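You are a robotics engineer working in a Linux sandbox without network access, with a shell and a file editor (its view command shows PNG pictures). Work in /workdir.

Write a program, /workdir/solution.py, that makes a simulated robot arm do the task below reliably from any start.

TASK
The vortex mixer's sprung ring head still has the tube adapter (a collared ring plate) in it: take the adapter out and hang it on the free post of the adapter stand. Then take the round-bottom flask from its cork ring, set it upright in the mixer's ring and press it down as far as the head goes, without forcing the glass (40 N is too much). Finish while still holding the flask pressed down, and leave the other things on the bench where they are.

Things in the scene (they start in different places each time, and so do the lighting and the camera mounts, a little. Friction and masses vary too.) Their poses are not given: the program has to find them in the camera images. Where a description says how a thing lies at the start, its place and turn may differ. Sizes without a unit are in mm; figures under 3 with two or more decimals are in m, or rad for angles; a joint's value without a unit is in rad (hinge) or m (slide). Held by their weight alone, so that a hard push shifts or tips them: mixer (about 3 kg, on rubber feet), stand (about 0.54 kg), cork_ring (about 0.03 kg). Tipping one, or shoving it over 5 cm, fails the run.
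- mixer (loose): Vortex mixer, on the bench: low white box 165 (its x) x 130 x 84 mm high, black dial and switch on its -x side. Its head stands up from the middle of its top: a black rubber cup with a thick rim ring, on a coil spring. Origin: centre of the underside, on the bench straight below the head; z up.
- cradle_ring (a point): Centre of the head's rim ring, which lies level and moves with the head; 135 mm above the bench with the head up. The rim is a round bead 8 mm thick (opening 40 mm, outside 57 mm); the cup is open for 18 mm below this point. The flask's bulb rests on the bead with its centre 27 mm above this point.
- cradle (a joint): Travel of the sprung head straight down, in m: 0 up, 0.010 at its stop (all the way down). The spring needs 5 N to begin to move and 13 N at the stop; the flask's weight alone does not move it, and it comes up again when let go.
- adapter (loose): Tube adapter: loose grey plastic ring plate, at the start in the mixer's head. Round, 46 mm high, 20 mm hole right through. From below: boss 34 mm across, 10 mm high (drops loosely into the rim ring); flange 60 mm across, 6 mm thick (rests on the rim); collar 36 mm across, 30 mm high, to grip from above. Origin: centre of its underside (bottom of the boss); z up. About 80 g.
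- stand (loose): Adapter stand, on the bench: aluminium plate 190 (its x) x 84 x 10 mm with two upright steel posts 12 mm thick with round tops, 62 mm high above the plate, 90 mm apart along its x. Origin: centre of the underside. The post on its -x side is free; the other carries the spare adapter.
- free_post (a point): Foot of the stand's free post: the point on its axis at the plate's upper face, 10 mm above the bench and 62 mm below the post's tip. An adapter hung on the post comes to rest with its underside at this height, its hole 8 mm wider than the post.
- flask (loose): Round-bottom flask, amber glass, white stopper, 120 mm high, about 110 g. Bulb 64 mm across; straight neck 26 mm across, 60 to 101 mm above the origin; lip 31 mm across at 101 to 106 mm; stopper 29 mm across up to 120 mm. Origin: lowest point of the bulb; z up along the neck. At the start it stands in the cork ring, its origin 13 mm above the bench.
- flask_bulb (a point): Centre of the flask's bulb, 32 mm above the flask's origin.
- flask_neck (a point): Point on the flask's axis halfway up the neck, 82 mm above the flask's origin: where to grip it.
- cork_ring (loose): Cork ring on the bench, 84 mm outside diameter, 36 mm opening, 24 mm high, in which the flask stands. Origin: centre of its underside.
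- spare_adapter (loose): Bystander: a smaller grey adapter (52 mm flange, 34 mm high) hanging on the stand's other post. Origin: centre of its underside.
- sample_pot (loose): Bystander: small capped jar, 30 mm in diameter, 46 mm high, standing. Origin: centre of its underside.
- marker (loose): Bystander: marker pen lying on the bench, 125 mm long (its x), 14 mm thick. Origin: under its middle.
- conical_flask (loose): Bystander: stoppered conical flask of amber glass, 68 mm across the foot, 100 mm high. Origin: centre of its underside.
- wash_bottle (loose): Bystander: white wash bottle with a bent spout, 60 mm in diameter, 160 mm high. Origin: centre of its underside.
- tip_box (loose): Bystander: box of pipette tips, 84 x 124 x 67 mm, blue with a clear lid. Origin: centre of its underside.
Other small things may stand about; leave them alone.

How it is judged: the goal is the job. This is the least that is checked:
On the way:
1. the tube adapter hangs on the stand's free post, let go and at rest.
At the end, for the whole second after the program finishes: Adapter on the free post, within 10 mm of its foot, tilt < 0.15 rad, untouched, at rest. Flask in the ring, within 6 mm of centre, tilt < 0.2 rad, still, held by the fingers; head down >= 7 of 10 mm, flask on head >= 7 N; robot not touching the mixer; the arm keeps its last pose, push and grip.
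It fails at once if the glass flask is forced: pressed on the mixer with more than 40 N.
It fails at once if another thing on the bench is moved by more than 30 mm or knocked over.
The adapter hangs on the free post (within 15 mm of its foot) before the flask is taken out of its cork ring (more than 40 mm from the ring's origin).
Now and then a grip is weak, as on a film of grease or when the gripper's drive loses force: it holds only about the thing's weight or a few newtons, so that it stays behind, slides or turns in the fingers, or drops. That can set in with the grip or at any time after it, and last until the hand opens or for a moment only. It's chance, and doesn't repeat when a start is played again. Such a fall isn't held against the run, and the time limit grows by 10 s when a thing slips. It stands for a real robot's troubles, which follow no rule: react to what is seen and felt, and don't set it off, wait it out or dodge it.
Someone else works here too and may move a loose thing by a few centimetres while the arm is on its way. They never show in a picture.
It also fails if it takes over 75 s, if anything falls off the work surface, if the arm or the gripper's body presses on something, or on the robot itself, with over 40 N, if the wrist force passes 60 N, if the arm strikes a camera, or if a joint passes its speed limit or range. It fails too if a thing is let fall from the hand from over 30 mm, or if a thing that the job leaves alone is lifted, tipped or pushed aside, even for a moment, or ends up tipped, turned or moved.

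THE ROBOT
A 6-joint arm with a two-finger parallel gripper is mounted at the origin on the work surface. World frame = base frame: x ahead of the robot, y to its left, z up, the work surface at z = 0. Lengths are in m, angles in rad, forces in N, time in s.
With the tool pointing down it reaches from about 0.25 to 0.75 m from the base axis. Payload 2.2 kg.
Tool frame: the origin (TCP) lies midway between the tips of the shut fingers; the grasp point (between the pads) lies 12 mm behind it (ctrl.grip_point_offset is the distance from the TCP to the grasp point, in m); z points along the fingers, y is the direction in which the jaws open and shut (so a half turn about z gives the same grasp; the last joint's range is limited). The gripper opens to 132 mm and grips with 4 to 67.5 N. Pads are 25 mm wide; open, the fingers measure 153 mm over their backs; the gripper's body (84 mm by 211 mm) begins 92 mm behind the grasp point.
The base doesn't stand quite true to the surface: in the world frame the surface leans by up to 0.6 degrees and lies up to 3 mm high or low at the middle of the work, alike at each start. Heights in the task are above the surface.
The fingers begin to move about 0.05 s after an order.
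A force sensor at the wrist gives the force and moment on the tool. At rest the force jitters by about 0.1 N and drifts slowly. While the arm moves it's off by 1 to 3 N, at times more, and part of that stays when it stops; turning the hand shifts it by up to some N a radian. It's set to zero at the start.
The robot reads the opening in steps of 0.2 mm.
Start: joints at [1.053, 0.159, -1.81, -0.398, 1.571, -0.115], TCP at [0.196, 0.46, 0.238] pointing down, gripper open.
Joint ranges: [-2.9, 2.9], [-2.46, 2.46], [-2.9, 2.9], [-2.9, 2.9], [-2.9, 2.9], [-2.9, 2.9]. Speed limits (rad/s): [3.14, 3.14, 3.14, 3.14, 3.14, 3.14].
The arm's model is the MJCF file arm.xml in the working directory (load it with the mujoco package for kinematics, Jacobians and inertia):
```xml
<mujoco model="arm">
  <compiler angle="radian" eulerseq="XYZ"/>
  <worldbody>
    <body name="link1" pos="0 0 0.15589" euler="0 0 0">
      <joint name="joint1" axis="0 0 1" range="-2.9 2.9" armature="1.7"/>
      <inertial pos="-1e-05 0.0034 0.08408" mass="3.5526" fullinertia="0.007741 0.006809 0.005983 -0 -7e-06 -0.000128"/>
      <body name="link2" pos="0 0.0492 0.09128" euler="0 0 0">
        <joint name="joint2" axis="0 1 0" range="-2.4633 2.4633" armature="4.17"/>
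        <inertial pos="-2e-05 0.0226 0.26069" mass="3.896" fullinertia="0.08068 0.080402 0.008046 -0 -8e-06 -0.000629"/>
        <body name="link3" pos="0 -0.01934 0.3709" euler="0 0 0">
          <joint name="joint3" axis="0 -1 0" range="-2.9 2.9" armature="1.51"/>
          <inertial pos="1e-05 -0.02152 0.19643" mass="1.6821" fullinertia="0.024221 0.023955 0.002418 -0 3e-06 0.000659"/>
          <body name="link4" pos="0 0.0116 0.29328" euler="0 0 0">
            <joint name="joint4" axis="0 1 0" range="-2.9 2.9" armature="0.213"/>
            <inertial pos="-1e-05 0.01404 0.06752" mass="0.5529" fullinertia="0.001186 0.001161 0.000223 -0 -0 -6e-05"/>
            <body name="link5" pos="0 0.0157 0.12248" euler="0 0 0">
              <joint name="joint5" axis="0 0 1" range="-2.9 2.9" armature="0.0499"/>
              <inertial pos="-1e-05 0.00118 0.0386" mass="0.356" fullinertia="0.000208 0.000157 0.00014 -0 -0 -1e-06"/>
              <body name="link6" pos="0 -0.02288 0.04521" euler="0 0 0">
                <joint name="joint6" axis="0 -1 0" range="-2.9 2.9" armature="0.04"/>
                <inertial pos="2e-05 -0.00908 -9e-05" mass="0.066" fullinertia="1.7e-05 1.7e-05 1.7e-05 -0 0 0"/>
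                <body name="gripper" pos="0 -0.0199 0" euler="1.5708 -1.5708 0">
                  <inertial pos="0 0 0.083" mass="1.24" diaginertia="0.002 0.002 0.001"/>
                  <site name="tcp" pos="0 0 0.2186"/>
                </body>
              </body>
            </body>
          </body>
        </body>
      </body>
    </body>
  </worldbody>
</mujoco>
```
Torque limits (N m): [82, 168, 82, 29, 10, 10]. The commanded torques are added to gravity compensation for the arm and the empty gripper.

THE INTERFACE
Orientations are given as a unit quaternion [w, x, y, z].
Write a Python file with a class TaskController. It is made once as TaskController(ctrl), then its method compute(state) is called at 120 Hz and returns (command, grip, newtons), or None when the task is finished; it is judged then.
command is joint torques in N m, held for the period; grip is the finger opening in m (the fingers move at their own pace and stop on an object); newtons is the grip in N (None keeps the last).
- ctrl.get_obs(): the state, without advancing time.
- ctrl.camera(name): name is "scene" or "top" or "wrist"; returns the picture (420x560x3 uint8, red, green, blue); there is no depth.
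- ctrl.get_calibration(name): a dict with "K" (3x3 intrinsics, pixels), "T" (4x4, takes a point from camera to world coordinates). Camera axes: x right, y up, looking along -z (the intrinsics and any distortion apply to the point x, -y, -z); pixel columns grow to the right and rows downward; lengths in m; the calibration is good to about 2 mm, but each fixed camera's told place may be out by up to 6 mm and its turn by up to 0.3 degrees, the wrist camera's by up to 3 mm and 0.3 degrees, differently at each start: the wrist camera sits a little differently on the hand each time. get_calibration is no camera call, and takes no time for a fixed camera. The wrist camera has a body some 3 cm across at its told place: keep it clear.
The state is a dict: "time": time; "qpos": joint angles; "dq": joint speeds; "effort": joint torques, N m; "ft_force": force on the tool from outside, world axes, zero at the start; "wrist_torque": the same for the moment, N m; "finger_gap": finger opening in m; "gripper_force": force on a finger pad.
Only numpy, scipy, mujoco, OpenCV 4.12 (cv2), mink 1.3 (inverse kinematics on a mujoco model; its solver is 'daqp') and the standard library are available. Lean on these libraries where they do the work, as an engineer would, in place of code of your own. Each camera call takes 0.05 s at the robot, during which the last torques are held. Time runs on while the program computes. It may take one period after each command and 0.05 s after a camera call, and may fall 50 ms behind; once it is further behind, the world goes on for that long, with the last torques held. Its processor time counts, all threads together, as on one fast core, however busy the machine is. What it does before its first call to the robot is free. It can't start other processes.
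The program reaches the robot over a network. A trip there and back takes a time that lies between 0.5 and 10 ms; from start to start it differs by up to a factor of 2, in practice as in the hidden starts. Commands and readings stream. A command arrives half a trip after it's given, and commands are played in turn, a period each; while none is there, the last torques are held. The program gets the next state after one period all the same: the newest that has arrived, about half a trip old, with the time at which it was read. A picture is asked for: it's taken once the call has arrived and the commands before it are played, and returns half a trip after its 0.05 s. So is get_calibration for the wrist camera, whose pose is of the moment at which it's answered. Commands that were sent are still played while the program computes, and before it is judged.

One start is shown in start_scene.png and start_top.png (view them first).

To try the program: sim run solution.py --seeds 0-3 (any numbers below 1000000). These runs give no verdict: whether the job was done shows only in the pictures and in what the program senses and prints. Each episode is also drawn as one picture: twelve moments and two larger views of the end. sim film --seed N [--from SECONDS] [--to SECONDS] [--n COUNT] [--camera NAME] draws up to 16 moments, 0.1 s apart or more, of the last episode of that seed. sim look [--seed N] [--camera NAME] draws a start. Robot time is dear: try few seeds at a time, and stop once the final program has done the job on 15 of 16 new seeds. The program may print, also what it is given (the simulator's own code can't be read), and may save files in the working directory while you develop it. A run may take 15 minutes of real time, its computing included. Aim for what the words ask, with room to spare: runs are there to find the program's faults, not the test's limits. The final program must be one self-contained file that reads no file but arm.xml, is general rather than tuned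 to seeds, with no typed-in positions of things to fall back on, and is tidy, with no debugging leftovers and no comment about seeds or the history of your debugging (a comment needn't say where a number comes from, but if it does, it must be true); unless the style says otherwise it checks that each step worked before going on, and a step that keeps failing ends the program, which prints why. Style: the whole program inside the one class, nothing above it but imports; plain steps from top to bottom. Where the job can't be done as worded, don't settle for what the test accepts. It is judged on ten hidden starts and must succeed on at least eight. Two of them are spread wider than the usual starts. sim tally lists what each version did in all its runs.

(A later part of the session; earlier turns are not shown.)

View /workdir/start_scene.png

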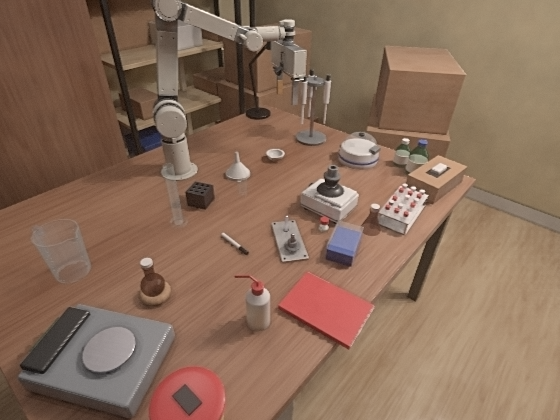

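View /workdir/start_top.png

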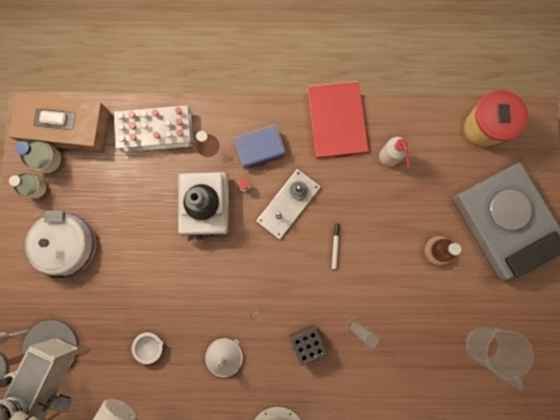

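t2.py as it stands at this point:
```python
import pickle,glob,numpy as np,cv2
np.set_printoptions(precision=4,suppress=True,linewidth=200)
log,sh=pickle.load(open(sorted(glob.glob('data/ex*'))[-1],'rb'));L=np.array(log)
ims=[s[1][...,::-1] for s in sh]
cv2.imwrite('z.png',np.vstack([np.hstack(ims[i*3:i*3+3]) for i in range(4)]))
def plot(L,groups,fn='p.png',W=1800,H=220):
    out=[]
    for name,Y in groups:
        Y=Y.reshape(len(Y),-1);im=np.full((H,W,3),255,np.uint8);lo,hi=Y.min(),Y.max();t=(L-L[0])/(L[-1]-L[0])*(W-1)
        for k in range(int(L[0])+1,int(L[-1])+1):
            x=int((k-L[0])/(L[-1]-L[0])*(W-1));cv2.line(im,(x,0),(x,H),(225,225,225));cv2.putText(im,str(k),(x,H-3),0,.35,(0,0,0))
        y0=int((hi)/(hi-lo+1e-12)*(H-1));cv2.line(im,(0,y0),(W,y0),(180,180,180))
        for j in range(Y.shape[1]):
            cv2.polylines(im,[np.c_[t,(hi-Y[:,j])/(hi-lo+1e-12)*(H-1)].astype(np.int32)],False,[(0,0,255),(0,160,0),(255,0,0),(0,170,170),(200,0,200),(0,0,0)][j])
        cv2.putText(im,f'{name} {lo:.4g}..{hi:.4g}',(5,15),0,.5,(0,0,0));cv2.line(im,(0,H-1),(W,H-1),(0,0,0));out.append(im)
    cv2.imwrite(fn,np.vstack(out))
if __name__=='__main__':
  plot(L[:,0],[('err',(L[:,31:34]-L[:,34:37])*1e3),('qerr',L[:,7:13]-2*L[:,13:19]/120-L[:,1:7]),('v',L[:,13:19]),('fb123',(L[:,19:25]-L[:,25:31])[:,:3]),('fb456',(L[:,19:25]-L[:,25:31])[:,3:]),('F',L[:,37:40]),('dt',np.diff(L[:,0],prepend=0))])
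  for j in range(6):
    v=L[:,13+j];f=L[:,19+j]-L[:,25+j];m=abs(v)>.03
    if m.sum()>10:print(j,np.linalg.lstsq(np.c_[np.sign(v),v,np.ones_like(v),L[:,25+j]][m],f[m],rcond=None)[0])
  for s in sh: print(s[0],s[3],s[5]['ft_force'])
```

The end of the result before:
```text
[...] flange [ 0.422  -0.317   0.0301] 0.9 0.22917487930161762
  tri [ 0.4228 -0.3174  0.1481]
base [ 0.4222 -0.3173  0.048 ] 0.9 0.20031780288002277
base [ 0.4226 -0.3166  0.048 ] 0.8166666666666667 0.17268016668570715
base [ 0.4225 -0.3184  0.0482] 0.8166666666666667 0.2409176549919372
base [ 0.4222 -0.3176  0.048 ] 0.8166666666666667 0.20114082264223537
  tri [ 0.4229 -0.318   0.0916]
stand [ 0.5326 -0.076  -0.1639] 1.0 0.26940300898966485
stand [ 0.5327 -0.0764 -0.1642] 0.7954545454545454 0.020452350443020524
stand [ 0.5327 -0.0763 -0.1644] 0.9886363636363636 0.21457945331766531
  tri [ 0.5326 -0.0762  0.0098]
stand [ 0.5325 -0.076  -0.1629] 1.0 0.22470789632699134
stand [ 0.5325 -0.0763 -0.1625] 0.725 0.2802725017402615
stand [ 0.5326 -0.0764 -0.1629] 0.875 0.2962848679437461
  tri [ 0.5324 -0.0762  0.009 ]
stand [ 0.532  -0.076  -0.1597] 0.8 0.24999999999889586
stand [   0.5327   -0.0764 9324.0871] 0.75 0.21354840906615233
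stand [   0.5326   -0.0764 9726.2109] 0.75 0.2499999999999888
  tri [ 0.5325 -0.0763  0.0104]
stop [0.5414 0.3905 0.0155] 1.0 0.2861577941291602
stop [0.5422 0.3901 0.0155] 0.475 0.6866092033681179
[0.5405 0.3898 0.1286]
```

```bash
cd /workdir; cat > solution.py <<'E'
import cv2
import mink
import mujoco
import numpy as np
from scipy.optimize import least_squares
from scipy.spatial.transform import Rotation


class TaskController:
    """Hangs the tube adapter on the stand, then presses the flask into the mixer's ring."""

    DT = 1 / 120
    KP = np.array([1400, 2600, 1300, 250, 90, 40.0])
    KD = np.array([85, 170, 75, 11, 3.2, 1.6])
    DRY_FRICTION = np.array([4.2, 8.0, 4.0, 1.2, 0.3, 0.42])
    VISCOUS_FRICTION = np.array([6.0, 11.0, 4.0, 1.2, 0.4, 0.5])
    TORQUE_LIMIT = np.array([82, 168, 82, 29, 10, 10.0])
    UP = np.array([0, 0, 1.0])
    CLEAR = 0.21
    DARK, GREY, WHITE, ANY = (1, 0, 0), (0, 1, 0), (-1, 1, 0), (0, 0, 1)

    class Stop(Exception):
        """The job cannot go on."""

    def __init__(self, ctrl):
        self.ctrl = ctrl
        self.model = mujoco.MjModel.from_xml_path("arm.xml")
        self.data = mujoco.MjData(self.model)
        self.ik = mink.Configuration(self.model)
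        self.ik_task = mink.FrameTask("tcp", "site", position_cost=1.0, orientation_cost=0.3)
        self.ik_limits = [mink.ConfigurationLimit(self.model),
                          mink.VelocityLimit(self.model, {f"joint{i}": 2.5 for i in range(1, 7)})]
        self.speed = np.zeros(6)
        self.integral = np.zeros(6)
        self.force = np.zeros(3)
        self.mount_error = np.zeros(3)
        self.opening, self.squeeze = 0.08, 40.0
        self.goal = None
        self.steps = self.job()

    def note(self, *a):
        pass

    def job(self):
        self.survey()
        yield from self.move(self.goal * [0.95, 0.95, 1] + 0.06 * self.UP)

        # adapter
        p = self.mixer + 0.129 * self.UP
        yaw = self.bearing(p)
        rays = []
        for turn in (0.7, -0.7):
            yield from self.move(self.camera_over(p, yaw + turn, 0.24), yaw + turn)
            view = yield from self.look()
            p, _, q = self.find(view, "adapter", p)
            rays.append((view, p))
        yield from self.move(p + 0.075 * self.UP, yaw)
        view = yield from self.look()
        p, _, q = self.find(view, "adapter", p)
        rays.append((view, p))
        p = self.calibrate(rays)
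        self.mixer = p - 0.129 * self.UP
        yield from self.move(p + 0.075 * self.UP)
        yield from self.move(p + 0.021 * self.UP, pace=0.6)
        yield from self.close()
        yield from self.look()
        yield from self.move(self.goal + 0.03 * self.UP, pace=0.6)
        yield from self.look()
        yield from self.move(np.r_[self.goal[:2], 0.23])
        p, yaw = self.post, self.stand_yaw
        yield from self.move(self.camera_over(p, yaw, 0.23), yaw)
        v1 = yield from self.look()
        p1, yaw, q = self.find(v1, "stand", p, yaw)
        yield from self.move(np.r_[p1[:2], 0.23], yaw)
        yield from self.move(p1 + 0.105 * self.UP, yaw)
        v2 = yield from self.look()
        p2, yaw, q = self.find(v2, "stand", p1, yaw)
        p, miss = self.triangulate([(v1, p1), (v2, p2)])
        yield from self.move(p + 0.095 * self.UP)
        hit = yield from self.lower(p[2] + 0.01, 0.04, 4.0)
        self.note("hang", hit, self.tcp - p)
        self.opening = 0.06
        yield from self.wait(0.4)
        yield from self.move(self.goal + 0.08 * self.UP)
        yield from self.look()
        self.opening = 0.08
        yield from self.move(np.r_[self.goal[:2], 0.23])

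        p = self.flask
        yaw = self.bearing(p)
        yield from self.move(self.camera_over(p, yaw, 0.23), yaw)
        v1 = yield from self.look()
        p1, _, q = self.find(v1, "flask", p)
        yield from self.move(np.r_[p1[:2], 0.16])
        v2 = yield from self.look()
        p2, _, q = self.find(v2, "flask", p1)
        p, miss = self.triangulate([(v1, p1), (v2, p2)])
        yield from self.move(np.r_[p[:2], 0.16])
        yield from self.move(p + 0.0705 * self.UP, pace=0.6)
        yield from self.close()
        yield from self.look()
        yield from self.move(self.goal + 0.03 * self.UP, pace=0.6)
        yield from self.look()
        yield from self.move(np.r_[self.goal[:2], 0.28])
        p = self.mixer
        yaw = self.bearing(p)
        yield from self.move(self.camera_over(p, yaw, 0.28), yaw)
        v1 = yield from self.look()
        p, _, q = self.find(v1, "mixer", p)
        yield from self.move(p + 0.225 * self.UP)
        v1 = yield from self.look()
        p, _, q = self.find(v1, "mixer", p)
        yield from self.move(p + 0.22 * self.UP)
        hit = yield from self.lower(p[2] + 0.17, 0.015, 20.0)
        self.note("press", hit, self.tcp - p)
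        yield from self.wait(0.6)
        yield from self.look()

    # ---- Motion ----

    def compute(self, state):
        self.state = state
        self.data.qpos[:] = state["qpos"]
        mujoco.mj_forward(self.model, self.data)
        self.tcp = self.data.site_xpos[0].copy()
        self.hand = self.data.site_xmat[0].reshape(3, 3).copy()
        self.force += 0.25 * (state["ft_force"] - self.force)
        if self.goal is None:
            self.goal, self.yaw = self.tcp.copy(), self.bearing(self.hand[:, 0])
            self.ik.update(state["qpos"])
        try:
            next(self.steps)
        except StopIteration:
            return None
        except self.Stop as why:
            print("Stopped:", why)
            return None
        return self.torques(), self.opening, self.squeeze

    def torques(self):
        error = self.ik.q - self.speed * self.DT - self.state["qpos"]
        turn = mink.SO3.from_matrix(self.pointing_down(self.yaw))
        self.ik_task.set_target(mink.SE3.from_rotation_and_translation(turn, self.goal))
        speed = mink.solve_ik(self.ik, [self.ik_task], self.DT, "daqp", 1e-6, limits=self.ik_limits)
        self.ik.integrate_inplace(speed, self.DT)
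        torque = np.zeros(6)
        mujoco.mj_mulM(self.model, self.data, torque, np.clip((speed - self.speed) / self.DT, -8, 8))
        self.integral += 4 * self.KP * error * self.DT
        self.integral = np.clip(self.integral, -0.25 * self.TORQUE_LIMIT, 0.25 * self.TORQUE_LIMIT)
        torque += self.KP * error + self.KD * (self.speed - self.state["dq"]) + self.integral
        torque += self.DRY_FRICTION * np.tanh((speed + 8 * error) / 0.02) + self.VISCOUS_FRICTION * speed
        self.speed = speed
        return np.clip(torque, -self.TORQUE_LIMIT, self.TORQUE_LIMIT)

    @staticmethod
    def bearing(p):
        return np.arctan2(p[1], p[0])

    @staticmethod
    def pointing_down(yaw):
        c, s = np.cos(yaw), np.sin(yaw)
        return np.array([[c, s, 0], [s, -c, 0], [0, 0, -1.0]])

    def wait(self, seconds):
        for _ in range(round(seconds / self.DT)):
            yield

    def move(self, point, yaw=None, pace=1.0):
        start = np.r_[np.hypot(*self.goal[:2]), self.bearing(self.goal), self.goal[2], self.yaw]
        end = np.r_[np.hypot(*point[:2]), self.bearing(point), point[2], self.yaw if yaw is None else yaw]
        span = end - start
        length = np.linalg.norm(span[:3] * [1, max(start[0], end[0]), 1])
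        angle = max(abs(span[1]), abs(span[3] - span[1]))
        seconds = max(2.6 * length, np.sqrt(4 * length), 1.0 * angle, np.sqrt(0.7 * angle), 0.1) / pace
        for u in np.linspace(0, 1, round(seconds / self.DT) + 1)[1:]:
            radius, around, height, self.yaw = start + span * u**3 * (10 - 15 * u + 6 * u * u)
            self.goal = np.array([radius * np.cos(around), radius * np.sin(around), height])
            yield

    def lower(self, height, speed, newtons):
        yield from self.wait(0.15)
        zero, now = self.force.copy(), 0.0
        while self.goal[2] > height:
            if self.force[2] - zero[2] > newtons:
                return True
            now = min(speed, now + 0.2 * self.DT)
            self.goal = self.goal - now * self.DT * self.UP
            yield
        return False

    def close(self):
        self.opening = 0.0
        yield from self.wait(0.9)
        self.note("gap", self.state["finger_gap"], self.state["gripper_force"], self.force)

    # ---- Vision ----

    @staticmethod
    def projection(calibration):
        return calibration["K"] @ np.diag([1, -1, -1]) @ np.linalg.inv(calibration["T"])[:3]

    @staticmethod
    def pixels(projection, points):
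        u = points @ projection[:, :3].T + projection[:, 3]
        return u[..., :2] / u[..., 2:]

    def survey(self):
        image, calibration = self.ctrl.camera("top"), self.ctrl.get_calibration("top")
        projection, step = self.projection(calibration), 0.003
        x, y = np.mgrid[0.15:0.9:step, -0.69:0.69:step]
        kx, ky = np.mgrid[-40:41, -40:41] * step
        r = np.hypot(kx, ky)

        def plane(channel, z):
            to_image = projection @ [[0, step, x[0, 0]], [step, 0, y[0, 0]], [0, 0, z], [0, 0, 1]]
            return cv2.warpPerspective(channel, to_image, x.shape[::-1], borderMode=cv2.BORDER_REPLICATE,
                                       flags=cv2.INTER_LINEAR | cv2.WARP_INVERSE_MAP)

        def mean(channel, z, inside, outside=None):
            kernel = inside / inside.sum() - (0 if outside is None else outside / outside.sum())
            return cv2.filter2D(plane(channel, z), -1, kernel.astype(np.float32))

        def best(score):
            i = np.unravel_index(np.where(abs(np.hypot(x, y) - 0.53) < 0.28, score, -9).argmax(), x.shape)
            return np.array([x[i], y[i], 0]), i

        log = np.log(cv2.GaussianBlur(image.astype(np.float32), (0, 0), 0.6) + 8)
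        red, yellow, light = log[..., 0] - log[..., 1], log[..., 1] - log[..., 2], log.mean(2)
        red /= np.median(plane(red, 0))
        yellow /= np.median(plane(yellow, 0))
        light -= np.median(plane(light, 0))
        grey = np.clip((0.75 - red) / 0.35, 0, 1)
        ring = (r > 0.05) & (r < 0.06)
        self.mixer, _ = best(np.clip(mean(light, 0.09, ring, r < 0.04), 0, 1) * mean(grey, 0.084, ring))
        yaws, scores = np.radians(np.arange(-90, 90, 9)), []
        for yaw in yaws:
            c, s = np.cos(yaw), np.sin(yaw)
            edge = np.maximum(abs(kx * c + ky * s) - 0.095, abs(ky * c - kx * s) - 0.042)
            scores.append(mean(grey, 0.01, edge < 0, (edge > 0) & (edge < 0.015)))
        centre, i = best(np.max(scores, 0))
        yaw = yaws[np.argmax([score[i] for score in scores])]
        along = 0.045 * np.array([np.cos(yaw), np.sin(yaw), 0])
        shade, shift = mean(light, 0.02, r < 0.024), np.round(along[:2] / step).astype(int)
        if shade[tuple(i - shift)] < shade[tuple(i + shift)]:
            yaw, along = yaw - np.pi, -along
        self.post, self.stand_yaw = centre - along + 0.01 * self.UP, yaw
        white = grey * np.clip(light / 0.2 + 0.5, 0, 1)
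        amber = np.clip((red - 1) / 0.4, 0, 1) * np.clip(-light / 0.3, 0, 1)
        cork = np.clip((yellow - red + 0.05) / 0.3, 0, 1) * (1 - grey)
        stopper = np.clip(mean(white, 0.133, r < 0.012, (r > 0.018) & (r < 0.026)), 0, 1)
        self.flask, _ = best(stopper * mean(amber, 0.045, r < 0.03) * (mean(cork, 0.018, (r > 0.033) & (r < 0.042)) + 0.05))
        self.flask[2] = 0.013
        self.mount = self.hand.T @ (self.ctrl.get_calibration("wrist")["T"][:3, 3] - self.tcp)
        self.note("survey", self.mixer, self.post, self.stand_yaw, self.flask)

    def camera_over(self, point, yaw, height):
        return np.r_[(point - self.pointing_down(yaw) @ self.mount)[:2], height]

    def look(self):
        yield from self.wait(0.12)
        image = self.ctrl.camera("wrist").astype(np.float32)
        calibration = self.ctrl.get_calibration("wrist")
        pose = np.array(calibration["T"])
        pose[:3, 3] += self.hand @ self.mount_error
        light = image.mean(2)
        red = 2 * (image[..., 0] - image[..., 2]) / (image[..., 0] + image[..., 2] + 20)
        view = {"image": np.dstack([light / np.median(light[::4, ::4]), red]), "eye": pose[:3, 3],
                "projection": self.projection({"K": calibration["K"], "T": pose}), "hand": self.hand, "tcp": self.tcp}
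        yield
        return view

    @staticmethod
    def circle(radius, centre, cue, count=32):
        a = np.arange(count) * 2 * np.pi / count
        out = np.c_[np.cos(a), np.sin(a), 0 * a]
        return np.c_[centre + radius * out, -out[:, 1], out[:, 0], 0 * a, np.tile(cue, (count, 1))]

    @staticmethod
    def line(a, b, cue, count):
        along = np.subtract(b, a)
        return np.c_[a + np.outer((np.arange(count) + 0.5) / count, along),
                     np.tile(np.r_[along / np.linalg.norm(along), cue], (count, 1))]

    def outline(self, thing, origin, turn, eye):
        if thing == "adapter":
            parts = [self.circle(0.010, (0, 0, 0.046), self.DARK), self.circle(0.0175, (0, 0, 0.046), self.ANY, 16),
                     self.circle(0.030, (0, 0, 0.016), self.ANY)]
        elif thing == "mixer":
            parts = [self.circle(0.048, (0, 0, 0.088), self.DARK, 64)]
        elif thing == "stand":
            corners = [(-0.05, -0.042, 0), (0.14, -0.042, 0), (0.14, 0.042, 0), (-0.05, 0.042, 0)]
            parts = [self.line(corners[i - 1], corners[i], self.GREY, (14, 24)[i % 2]) for i in range(4)]
            parts += [self.circle(0.0035, (x, y, 0), self.DARK, 6) for x in (-0.04, 0.13) for y in (-0.032, 0.032)]
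        else:
            parts = [self.circle(0.0145, (0, 0, 0.12), self.WHITE, 40)]
        edges = np.vstack(parts)
        edges = np.c_[edges[:, :3] @ turn.T + origin, edges[:, 3:6] @ turn.T, edges[:, 6:]]
        return edges

    def normals(self, view, edges):
        at = self.pixels(view["projection"], edges[:, :3])
        along = self.pixels(view["projection"], edges[:, :3] + 1e-4 * edges[:, 3:6]) - at
        return at, along[:, ::-1] * [-1, 1] / np.linalg.norm(along, axis=1, keepdims=True)

    @staticmethod
    def strength(step, edges):
        return step[..., 0] * edges[:, 6] + step[..., 1] * edges[:, 7] + abs(step).sum(-1) * edges[:, 8]

    def search(self, view, edges, reach):
        blurred = cv2.GaussianBlur(view["image"], (0, 0), 1.5)
        slopes = np.dstack([cv2.Sobel(blurred, -1, 1, 0, scale=1 / 8), cv2.Sobel(blurred, -1, 0, 1, scale=1 / 8)])
        shifts = np.mgrid[-reach:reach:0.002, -reach:reach:0.002, 0:1].reshape(3, -1).T
        at = self.pixels(view["projection"], edges[:, :3] + shifts[:, None]).astype(np.float32)
        slope = cv2.remap(slopes, at, None, cv2.INTER_LINEAR)
        normal = self.normals(view, edges)[1].astype(np.float32)
        step = slope[..., :2] * normal[:, :1] + slope[..., 2:] * normal[:, 1:]
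        score = np.tanh(self.strength(step, edges) / 0.08).mean(1)
        return score.max(), shifts[score.argmax()]

    def fit(self, view, edges_of, start):
        blurred, x = cv2.GaussianBlur(view["image"], (0, 0), 0.8), np.array(start, float)
        for width in (5, 3, 2):
            edges = edges_of(x)
            at, normal = self.normals(view, edges)
            offsets = np.arange(-width - 0.5, width + 0.6, 0.25)
            profile = cv2.remap(blurred, (at + offsets[:, None, None] * normal).astype(np.float32), None, cv2.INTER_CUBIC)
            strength = self.strength(profile[4:] - profile[:-4], edges)
            peak = strength.argmax(0)
            seen = (peak > 0) & (peak < len(strength) - 1) & (strength.max(0) > 0.03)
            if seen.sum() < 8:
                return x, 0.0
            found = at + offsets[peak + 2, None] * normal
            result = least_squares(lambda v: ((self.pixels(view["projection"], edges_of(v)[:, :3]) - found) * normal).sum(1)[seen],
                                   x, loss="cauchy", f_scale=0.5, x_scale="jac", max_nfev=8)
            x = result.x
        return x, (abs(result.fun) < 1).sum() / len(edges)

    def find(self, view, thing, guess, yaw=0.0):
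        def edges_of(x):
            turn = Rotation.from_rotvec(self.UP * (x[2] if len(x) > 2 else 0)).as_matrix()
            return self.outline(thing, np.r_[x[:2], guess[2]], turn, view["eye"])
        starts = []
        for turn in (yaw + np.arange(-0.1, 0.11, 0.05) if thing == "stand" else [0]):
            score, shift = self.search(view, edges_of(np.r_[guess[:2], turn]), 0.06)
            starts.append((score, *(guess + shift)[:2], turn))
        x, share = self.fit(view, edges_of, max(starts)[1:4 if thing == "stand" else 3])
        self.note("find", thing, x, share, max(starts)[0])
        return np.r_[x[:2], guess[2]], x[-1], share

    def ray_equations(self, sightings):
        rows, values = [], []
        for view, point in sightings:
            direction = (point - view["eye"]) / np.linalg.norm(point - view["eye"])
            across = np.eye(3) - np.outer(direction, direction)
            rows.append(np.c_[across, -across @ view["hand"][:, :2]])
            values.append(across @ point)
        return np.vstack(rows), np.concatenate(values)

    def triangulate(self, sightings):
        rows, values = self.ray_equations(sightings)
        point = np.linalg.lstsq(rows[:, :3], values, rcond=None)[0]
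        self.note("tri", point, rows[:, :3] @ point - values)
        return point, abs(rows[:, :3] @ point - values).max()

    def calibrate(self, sightings):
        rows, values = self.ray_equations(sightings)
        x = np.linalg.lstsq(rows, values, rcond=None)[0]
        self.note("cal", x, rows @ x - values)
        self.mount_error[:2] += x[3:]
        return x[:3]
E
cat > devtail.py <<'E'

import pickle, time, os
np.set_printoptions(precision=4, suppress=True, linewidth=200)
Base = TaskController
class Spy:
    def __init__(s, c, owner): s.c, s.o = c, owner; s.grip_point_offset = c.grip_point_offset
    def camera(s, n):
        im = s.c.camera(n); s.o.shots.append([n, im, None, s.o.tcp, s.o.hand, s.o.state]); return im
    def get_calibration(s, n):
        c = s.c.get_calibration(n)
        if s.o.shots and s.o.shots[-1][0] == n and s.o.shots[-1][2] is None: s.o.shots[-1][2] = c
        return c
    def get_obs(s): return s.c.get_obs()
class TaskController(Base):
    def __init__(s, ctrl):
        s.shots, s.log, s.notes = [], [], []
        Base.__init__(s, Spy(ctrl, s)); s.fn = '/workdir/data/run_%d.pkl' % time.time_ns()
    def note(s, *a):
        print('%.1f #%d' % (s.state['time'], len(s.shots) - 1), *[round(float(x), 4) if isinstance(x, (float, np.floating)) else x for x in a])
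    def save(s):
        pickle.dump((s.log, s.shots), open(s.fn, 'wb')); print(s.fn)
    def compute(s, st):
        try: r = Base.compute(s, st)
        except Exception:
            s.save(); raise
        if r is None: s.save(); return None
        s.log.append(np.r_[st['time'], st['qpos'], s.ik.q, s.speed, r[0], s.integral, s.tcp, s.goal, st['ft_force'], st['finger_gap'], st['gripper_force'], st['wrist_torque']])
        return r
E
cat > show.py <<'E'
import pickle,glob,sys,numpy as np,cv2
def plot(L,groups,fn='p.png',W=1800,H=170):
    out=[]
    for name,Y in groups:
        Y=Y.reshape(len(Y),-1);im=np.full((H,W,3),255,np.uint8);lo,hi=Y.min(),Y.max();t=(L-L[0])/(L[-1]-L[0])*(W-1)
        for k in range(int(L[0])+1,int(L[-1])+1):
            x=int((k-L[0])/(L[-1]-L[0])*(W-1));cv2.line(im,(x,0),(x,H),(225,225,225));cv2.putText(im,str(k),(x,H-3),0,.35,(0,0,0))
        y0=int((hi)/(hi-lo+1e-12)*(H-1));cv2.line(im,(0,y0),(W,y0),(180,180,180))
        for j in range(Y.shape[1]):
            cv2.polylines(im,[np.c_[t,(hi-Y[:,j])/(hi-lo+1e-12)*(H-1)].astype(np.int32)],False,[(0,0,255),(0,160,0),(255,0,0),(0,170,170),(200,0,200),(0,0,0)][j])
        cv2.putText(im,f'{name} {lo:.4g}..{hi:.4g}',(5,15),0,.5,(0,0,0));cv2.line(im,(0,H-1),(W,H-1),(0,0,0));out.append(im)
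    cv2.imwrite(fn,np.vstack(out))
def load(k): 
    log,sh=pickle.load(open(sorted(glob.glob('data/run*'))[k],'rb'));return np.array(log),sh
if __name__=='__main__':
    L,sh=load(int(sys.argv[1]))
    if len(sys.argv)>3:
        a,b=float(sys.argv[2]),float(sys.argv[3]);L=L[(L[:,0]>a)&(L[:,0]<b)]
    else:a,b=0,999
    v=np.gradient(L[:,34:37],axis=0)*120
    plot(L[:,0],[('err',(L[:,31:34]-L[:,34:37]+v/60)*1e3),('z',L[:,[33,36]]),('F',L[:,37:40]),('gap',L[:,40]),('gf',L[:,41]),('M',L[:,42:45])])
    ims=[]
    for i,s in enumerate(sh):
        if a<s[5]['time']<b:
            im=np.ascontiguousarray(s[1][:360,60:480,::-1] if s[0]=='wrist' else cv2.resize(s[1],(420,360))[...,::-1]);cv2.putText(im,'#%d %.1f'%(i,s[5]['time']),(5,20),0,.6,(0,255,0),2);ims.append(im)
    while len(ims)%4:ims.append(ims[0]*0)
    cv2.imwrite('z.png',np.vstack([np.hstack(ims[i:i+4]) for i in range(0,len(ims),4)]))
E
cat solution.py devtail.py > dev.py; sim run dev.py --seeds 1; python show.py -1
```

View /workdir/z.png

View /workdir/p.png

```text
seed 1: ran (28.47 s, 0.68 s of it while the program computed)
  peaks (forces smoothed over 0.04 s; joint_speed as a share of its limit): {'wrist_N': 33.68, 'joint_speed': 0.6}
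  printed:
    0.0 #0 survey [0.429 0.375 0.   ] [0.5676 0.031  0.01  ] -0.1571 [ 0.408 -0.276  0.013]
    1.9 #1 find adapter [0.4333 0.3676] 0.9 0.7955
    3.7 #2 find adapter [0.4342 0.3704] 0.8625 0.7587
    4.8 #3 find adapter [0.4332 0.3688] 0.75 0.7786
    4.8 #3 cal [0.4355 0.3684 0.1299 0.0012 0.0019] [ 0.0001 -0.0001  0.      0.     -0.0001 -0.     -0.0001  0.0002 -0.    ]
    6.6 #3 gap 0.0359 39.9974 [-0.199  -0.2906  1.5153]
    9.3 #6 find stand [ 0.572   0.0234 -0.1643] 0.7 0.5418
    11.0 #7 find stand [ 0.572   0.0234 -0.169 ] 0.67 0.5494
    11.0 #7 tri [0.572  0.0234 0.01  ] [ 0.  0. -0. -0. -0.  0.]
    13.5 #7 hang True [ 0.0003 -0.0001  0.0208]
    16.7 #9 find flask [ 0.412  -0.2888] 1.0 0.9981
    17.6 #10 find flask [ 0.4117 -0.289 ] 0.825 0.9718
    17.6 #10 tri [ 0.4119 -0.2889  0.0129] [-0.0001 -0.0001  0.      0.0001  0.0001 -0.    ]
    19.5 #10 gap 0.0286 40.0 [-0.6826  0.1652  0.8367]
    23.2 #13 find mixer [0.4343 0.3687] 0.9844 0.9617
    24.0 #14 find mixer [0.4353 0.3689] 0.7188 0.7161
    26.4 #14 press True [0.0016 0.0011 0.1911]
    /workdir/data/run_1799219738376334116.pkl
seed 1 drawn, picture: /workdir/pics/film_4_1.png
1 run
```

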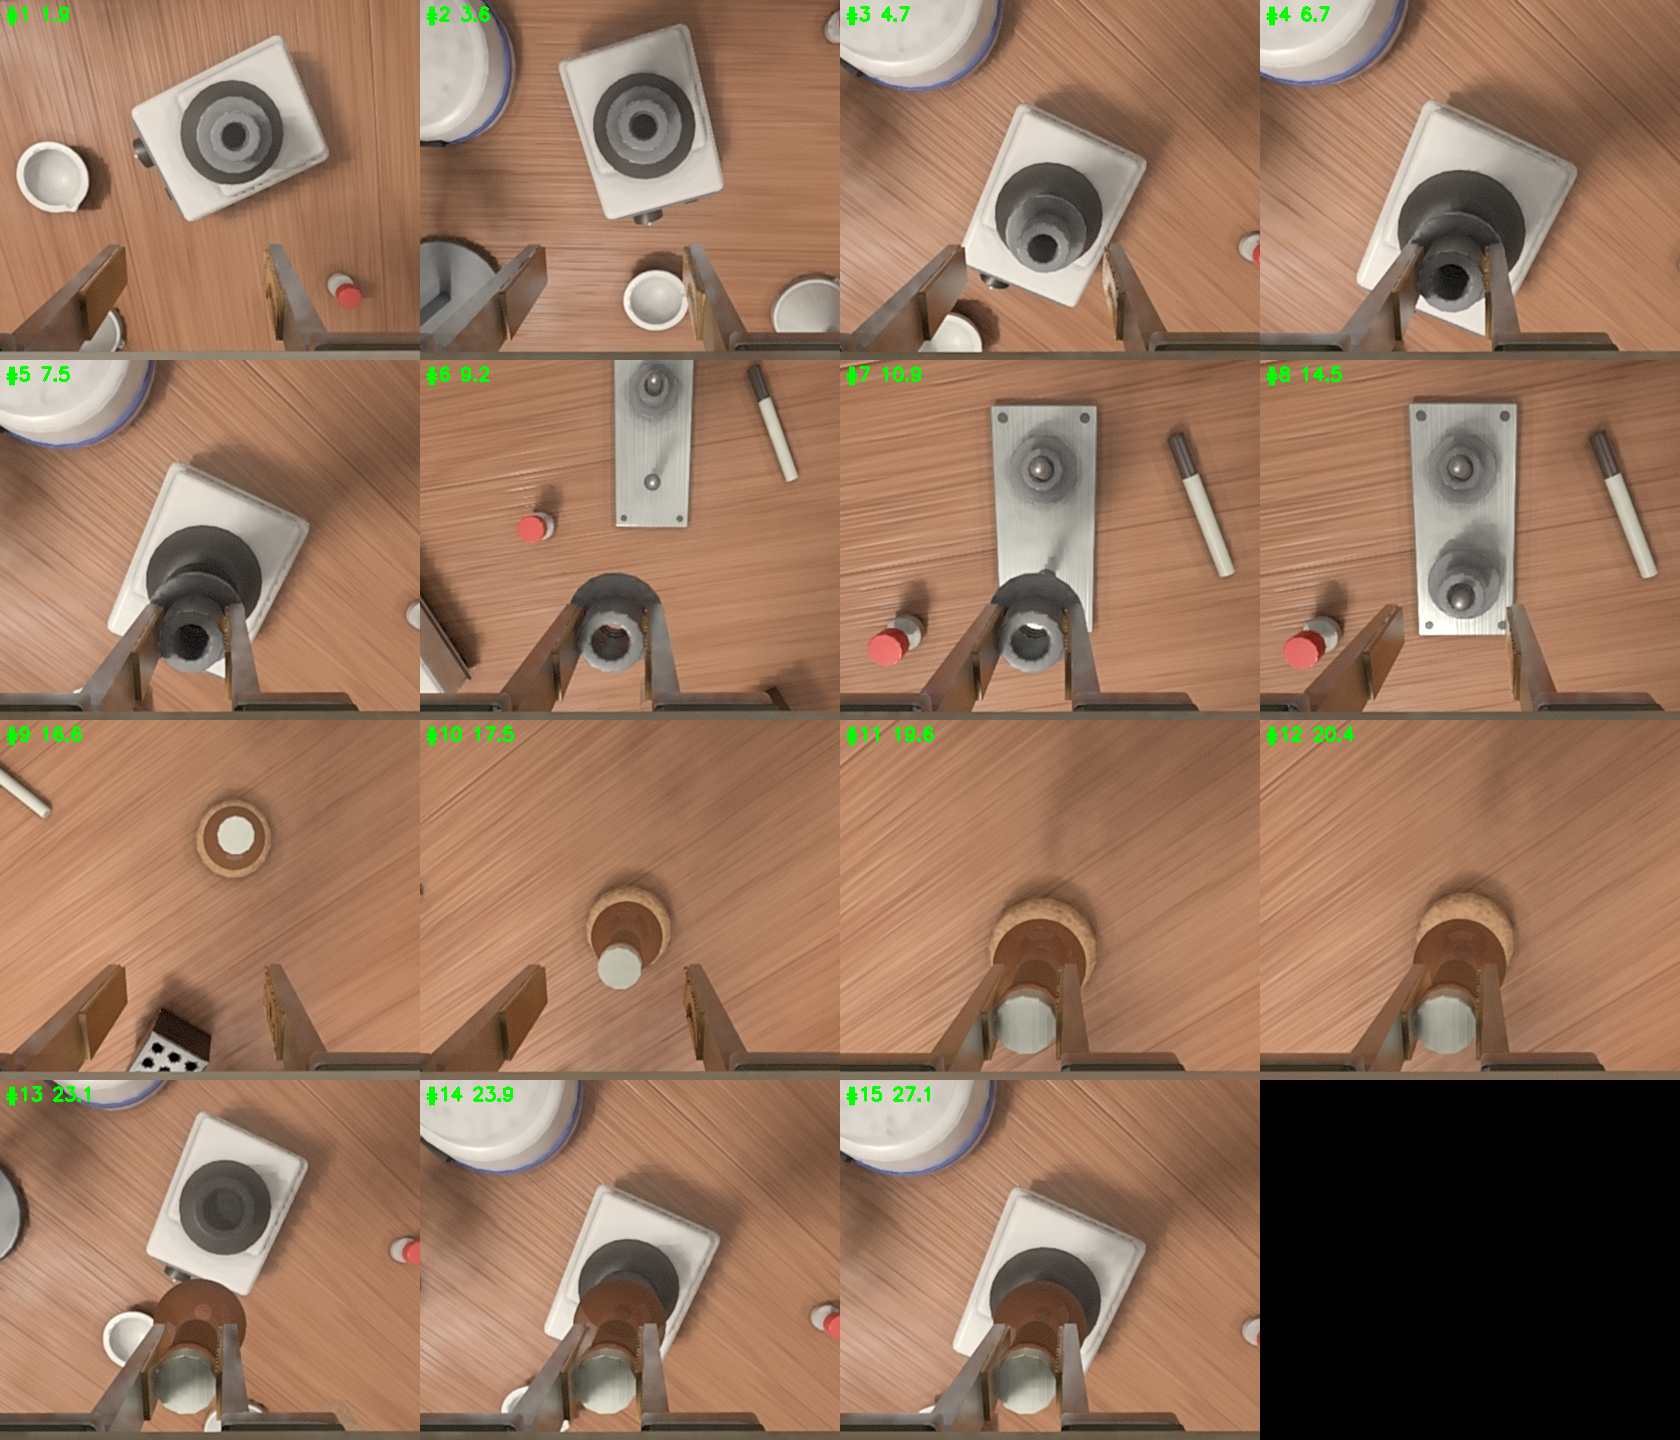

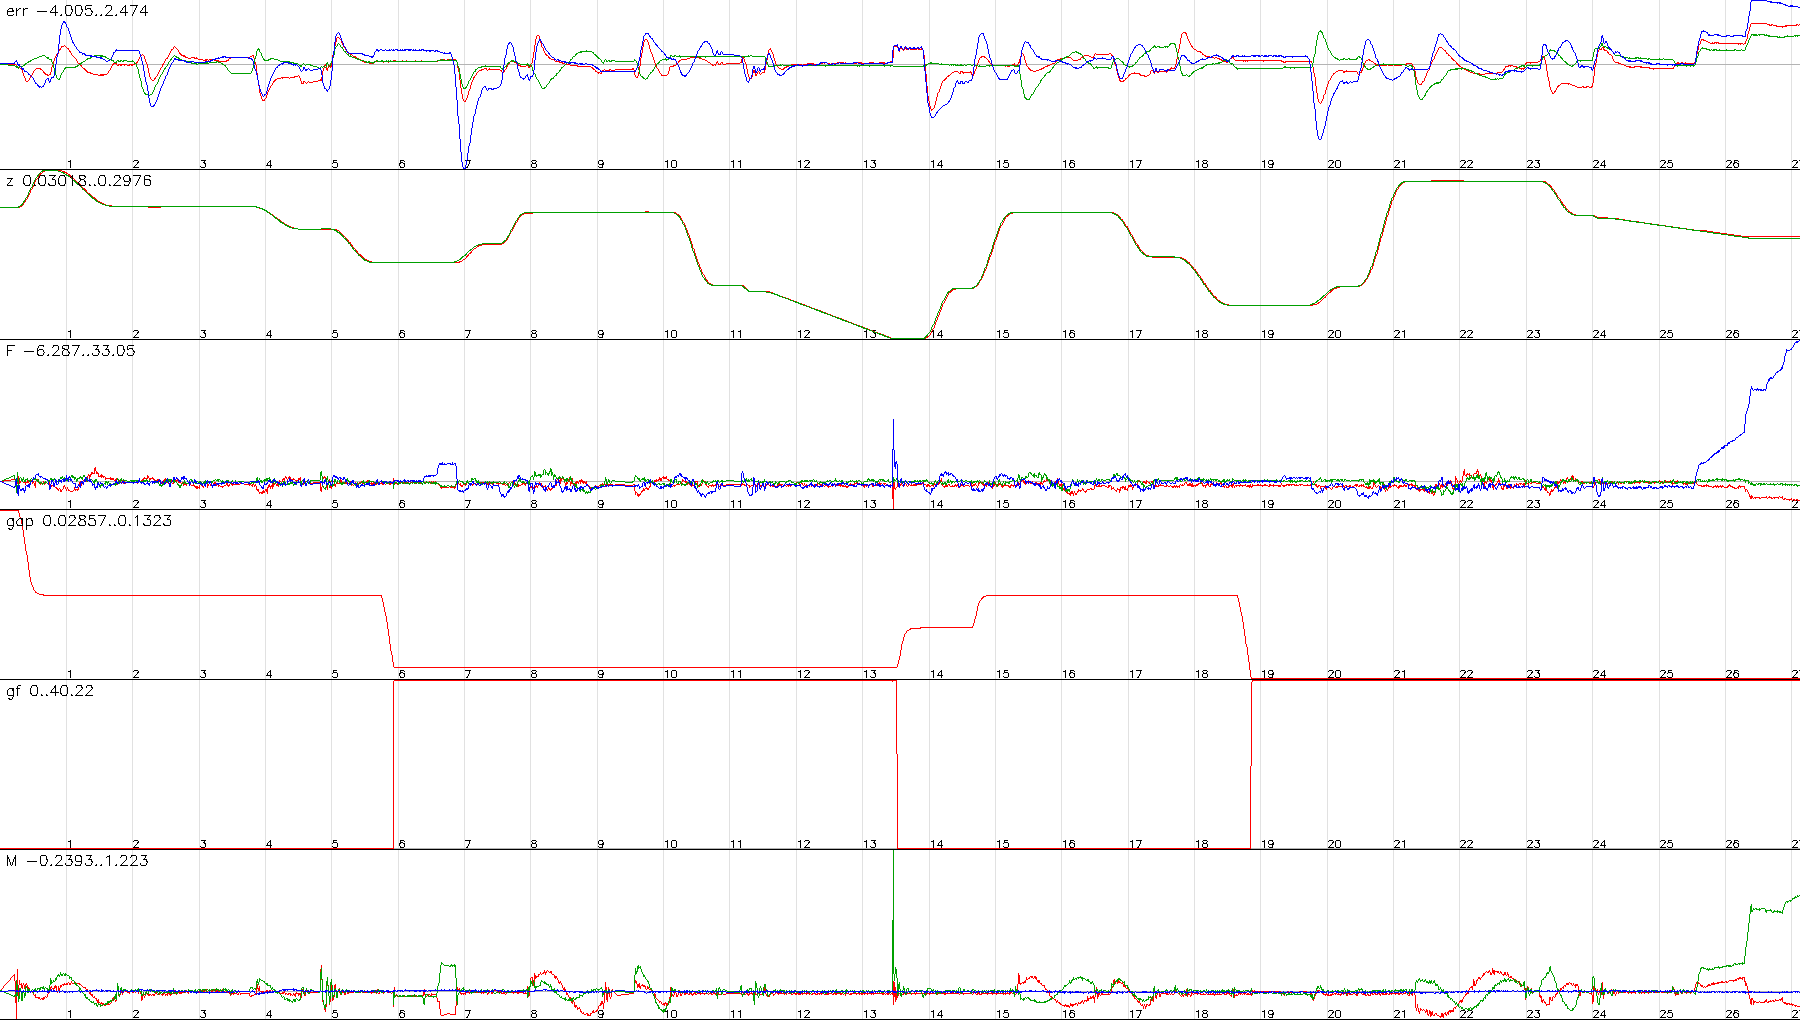

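```bash
cd /workdir; python - <<'E'
s=open('solution.py').read()
s=s.replace('''        hit = yield from self.lower(p[2] + 0.17, 0.015, 20.0)
        self.note("press", hit, self.tcp - p)
        yield from self.wait(0.6)
''','''        hit = yield from self.lower(p[2] + 0.17, 0.015, 15.5)
        self.note("press", hit, self.tcp - p)
        self.integrating = False
        for _ in range(110 if hit else 0):
            self.goal = self.goal + np.clip(0.001 * (self.force[2] - self.zero[2] - 21), -0.01, 0.01) * self.DT * self.UP
            yield
        self.note("held", self.force - self.zero, self.tcp - p)
''')
s=s.replace("        self.integral += 4 * self.KP * error * self.DT\n","        self.integral += self.integrating * 4 * self.KP * error * self.DT\n")
s=s.replace("        self.goal = None\n","        self.goal = None\n        self.integrating = True\n")
s=s.replace("        zero, now = self.force.copy(), 0.0\n","        zero, now = self.force.copy(), 0.0\n        self.zero = zero\n")
s=s.replace("self.wait(0.9)","self.wait(0.45)")
open('solution.py','w').write(s)
E
cat solution.py devtail.py > dev.py; sim run dev.py --seeds 2-7 | grep -v "find\|tri"
```

```text
seed 2: ran (29.02 s, 0.68 s of it while the program computed)
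  peaks (forces smoothed over 0.04 s; joint_speed as a share of its limit): {'wrist_N': 21.0, 'joint_speed': 0.6}
  printed:
    0.0 #0 survey [ 0.588 -0.039  0.   ] [ 0.4062 -0.3372  0.01  ] -0.7854 [0.561 0.372 0.013]
    5.5 #3 cal [ 0.5851 -0.0378  0.1276  0.0018 -0.0012] [-0.  0. -0.  0.  0.  0. -0. -0. -0.]
    6.8 #3 gap 0.0359 39.9996 [-0.2342 -0.5021  0.0184]
    13.8 #7 hang True [ 0.0001 -0.0002  0.019 ]
    20.2 #10 gap 0.0286 40.0 [ 0.0064 -0.0797 -0.1059]
    26.6 #14 press True [ 0.0015 -0.0003  0.1907]
    27.5 #14 held [-0.3448 -0.8385 22.008 ] [ 0.0017 -0.0004  0.1906]
    /workdir/data/run_1799219865069306692.pkl
seed 3: ran (28.79 s, 0.84 s of it while the program computed)
  peaks (forces smoothed over 0.04 s; joint_speed as a share of its limit): {'wrist_N': 20.74, 'joint_speed': 0.6}
  printed:
    0.0 #0 survey [0.438 0.378 0.   ] [ 0.459 -0.042  0.01 ] 0.0 [ 0.474 -0.399  0.013]
    4.8 #3 cal [ 0.4399  0.3862  0.132  -0.0003 -0.0001] [ 0.0001 -0.0001 -0.      0.     -0.0001 -0.     -0.0001  0.0002  0.    ]
    6.1 #3 gap 0.036 39.9969 [ 0.1996 -0.3663 -0.0374]
    13.3 #7 hang True [0.0002 0.     0.025 ]
    18.8 #10 gap 0.0286 40.0 [ 0.0393 -0.6615 -0.1161]
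    26.4 #14 press True [0.0011 0.0008 0.1883]
    27.3 #14 held [-0.7627 -1.0499 21.8921] [0.0014 0.001  0.1882]
    /workdir/data/run_1799219865059305954.pkl
seed 4: ran (28.59 s, 0.8 s of it while the program computed)
  peaks (forces smoothed over 0.04 s; joint_speed as a share of its limit): {'wrist_N': 20.52, 'joint_speed': 0.6}
  printed:
    0.0 #0 survey [0.57  0.075 0.   ] [ 0.4942 -0.3109  0.01  ] 0.3142 [0.504 0.255 0.013]
    5.4 #3 cal [ 0.5754  0.0781  0.1263 -0.0007 -0.0004] [ 0.     -0.0001 -0.     -0.0001 -0.0001  0.      0.      0.0003  0.    ]
    6.7 #3 gap 0.0346 39.9981 [0.0515 0.2995 0.147 ]
    13.9 #7 hang True [0.0002 0.     0.0154]
    19.9 #10 gap 0.0286 40.0 [-0.1139  0.475   0.1176]
    26.2 #14 press True [0.0016 0.     0.1868]
    27.1 #14 held [ 2.7207 -0.9681 21.2715] [0.0019 0.     0.1866]
    /workdir/data/run_1799219865483693289.pkl
seed 5: ran (28.73 s, 0.58 s of it while the program computed)
  peaks (forces smoothed over 0.04 s; joint_speed as a share of its limit): {'wrist_N': 20.5, 'joint_speed': 0.6}
  printed:
    0.0 #0 survey [ 0.45  -0.165  0.   ] [0.498 0.336 0.01 ] 0.0 [0.657 0.027 0.013]
    5.7 #3 cal [ 0.4544 -0.166   0.1282 -0.0026 -0.0013] [ 0.  0.  0.  0.  0. -0. -0. -0.  0.]
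    7.1 #3 gap 0.036 40.0003 [ 0.3446 -0.827  -0.2733]
    14.4 #7 hang True [ 0.0003 -0.      0.0154]
    19.9 #10 gap 0.0286 39.9999 [ 0.7146 -0.4247 -0.06  ]
    26.3 #14 press True [ 0.0014 -0.0006  0.1877]
    27.3 #14 held [ 1.7742  2.3128 21.7195] [ 0.0015 -0.0006  0.1876]
    /workdir/data/run_1799219865077462285.pkl
seed 6: ran (29.02 s, 0.78 s of it while the program computed)
  peaks (forces smoothed over 0.04 s; joint_speed as a share of its limit): {'wrist_N': 21.24, 'joint_speed': 0.6}
  printed:
    0.0 #0 survey [ 0.528 -0.339  0.   ] [0.5436 0.227  0.01  ] 0.1571 [0.642 0.087 0.013]
    6.4 #3 cal [ 0.5309 -0.338   0.1308 -0.     -0.0011] [-0.     -0.0001 -0.     -0.0001 -0.      0.      0.0001  0.0001  0.    ]
    7.8 #3 gap 0.0359 40.0 [ 0.433  -0.7245  0.2934]
    15.1 #7 hang True [0.0004 0.0001 0.0283]
    20.1 #10 gap 0.0286 40.0001 [0.1544 0.0185 0.1806]
    26.6 #14 press True [ 0.0009 -0.0006  0.19  ]
    27.5 #14 held [-1.8244  2.4174 22.2504] [ 0.0013 -0.0009  0.1899]
    /workdir/data/run_1799219930381754698.pkl
seed 7: ran (29.86 s, 1.07 s of it while the program computed)
  peaks (forces smoothed over 0.04 s; joint_speed as a share of its limit): {'wrist_N': 20.21, 'joint_speed': 0.6}
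  printed:
    0.0 #0 survey [ 0.522 -0.342  0.   ] [ 0.5676 -0.019   0.01  ] 0.1571 [0.525 0.339 0.013]
    6.5 #3 cal [ 0.5259 -0.3442  0.1292  0.0004  0.0006] [-0.0001 -0.0001  0.     -0.0001 -0.0001 -0.      0.0002  0.0002  0.    ]
    7.9 #3 gap 0.0353 39.998 [-0.2726 -0.5104  0.0558]
    14.9 #7 hang True [ 0.0003 -0.0001  0.0235]
    20.4 #10 gap 0.0286 39.9999 [ 0.0236 -0.4011 -0.0652]
    27.5 #14 press True [ 0.0012 -0.0012  0.1911]
    28.4 #14 held [ 3.9013 -0.7991 21.1499] [ 0.0014 -0.0013  0.191 ]
    /workdir/data/run_1799219932319454484.pkl
seed 2 drawn, picture: /workdir/pics/film_10_2.png
seed 3 drawn, picture: /workdir/pics/film_10_3.png
seed 4 drawn, picture: /workdir/pics/film_10_4.png
seed 5 drawn, picture: /workdir/pics/film_10_5.png
seed 6 drawn, picture: /workdir/pics/film_10_6.png
seed 7 drawn, picture: /workdir/pics/film_10_7.png
6 run
```

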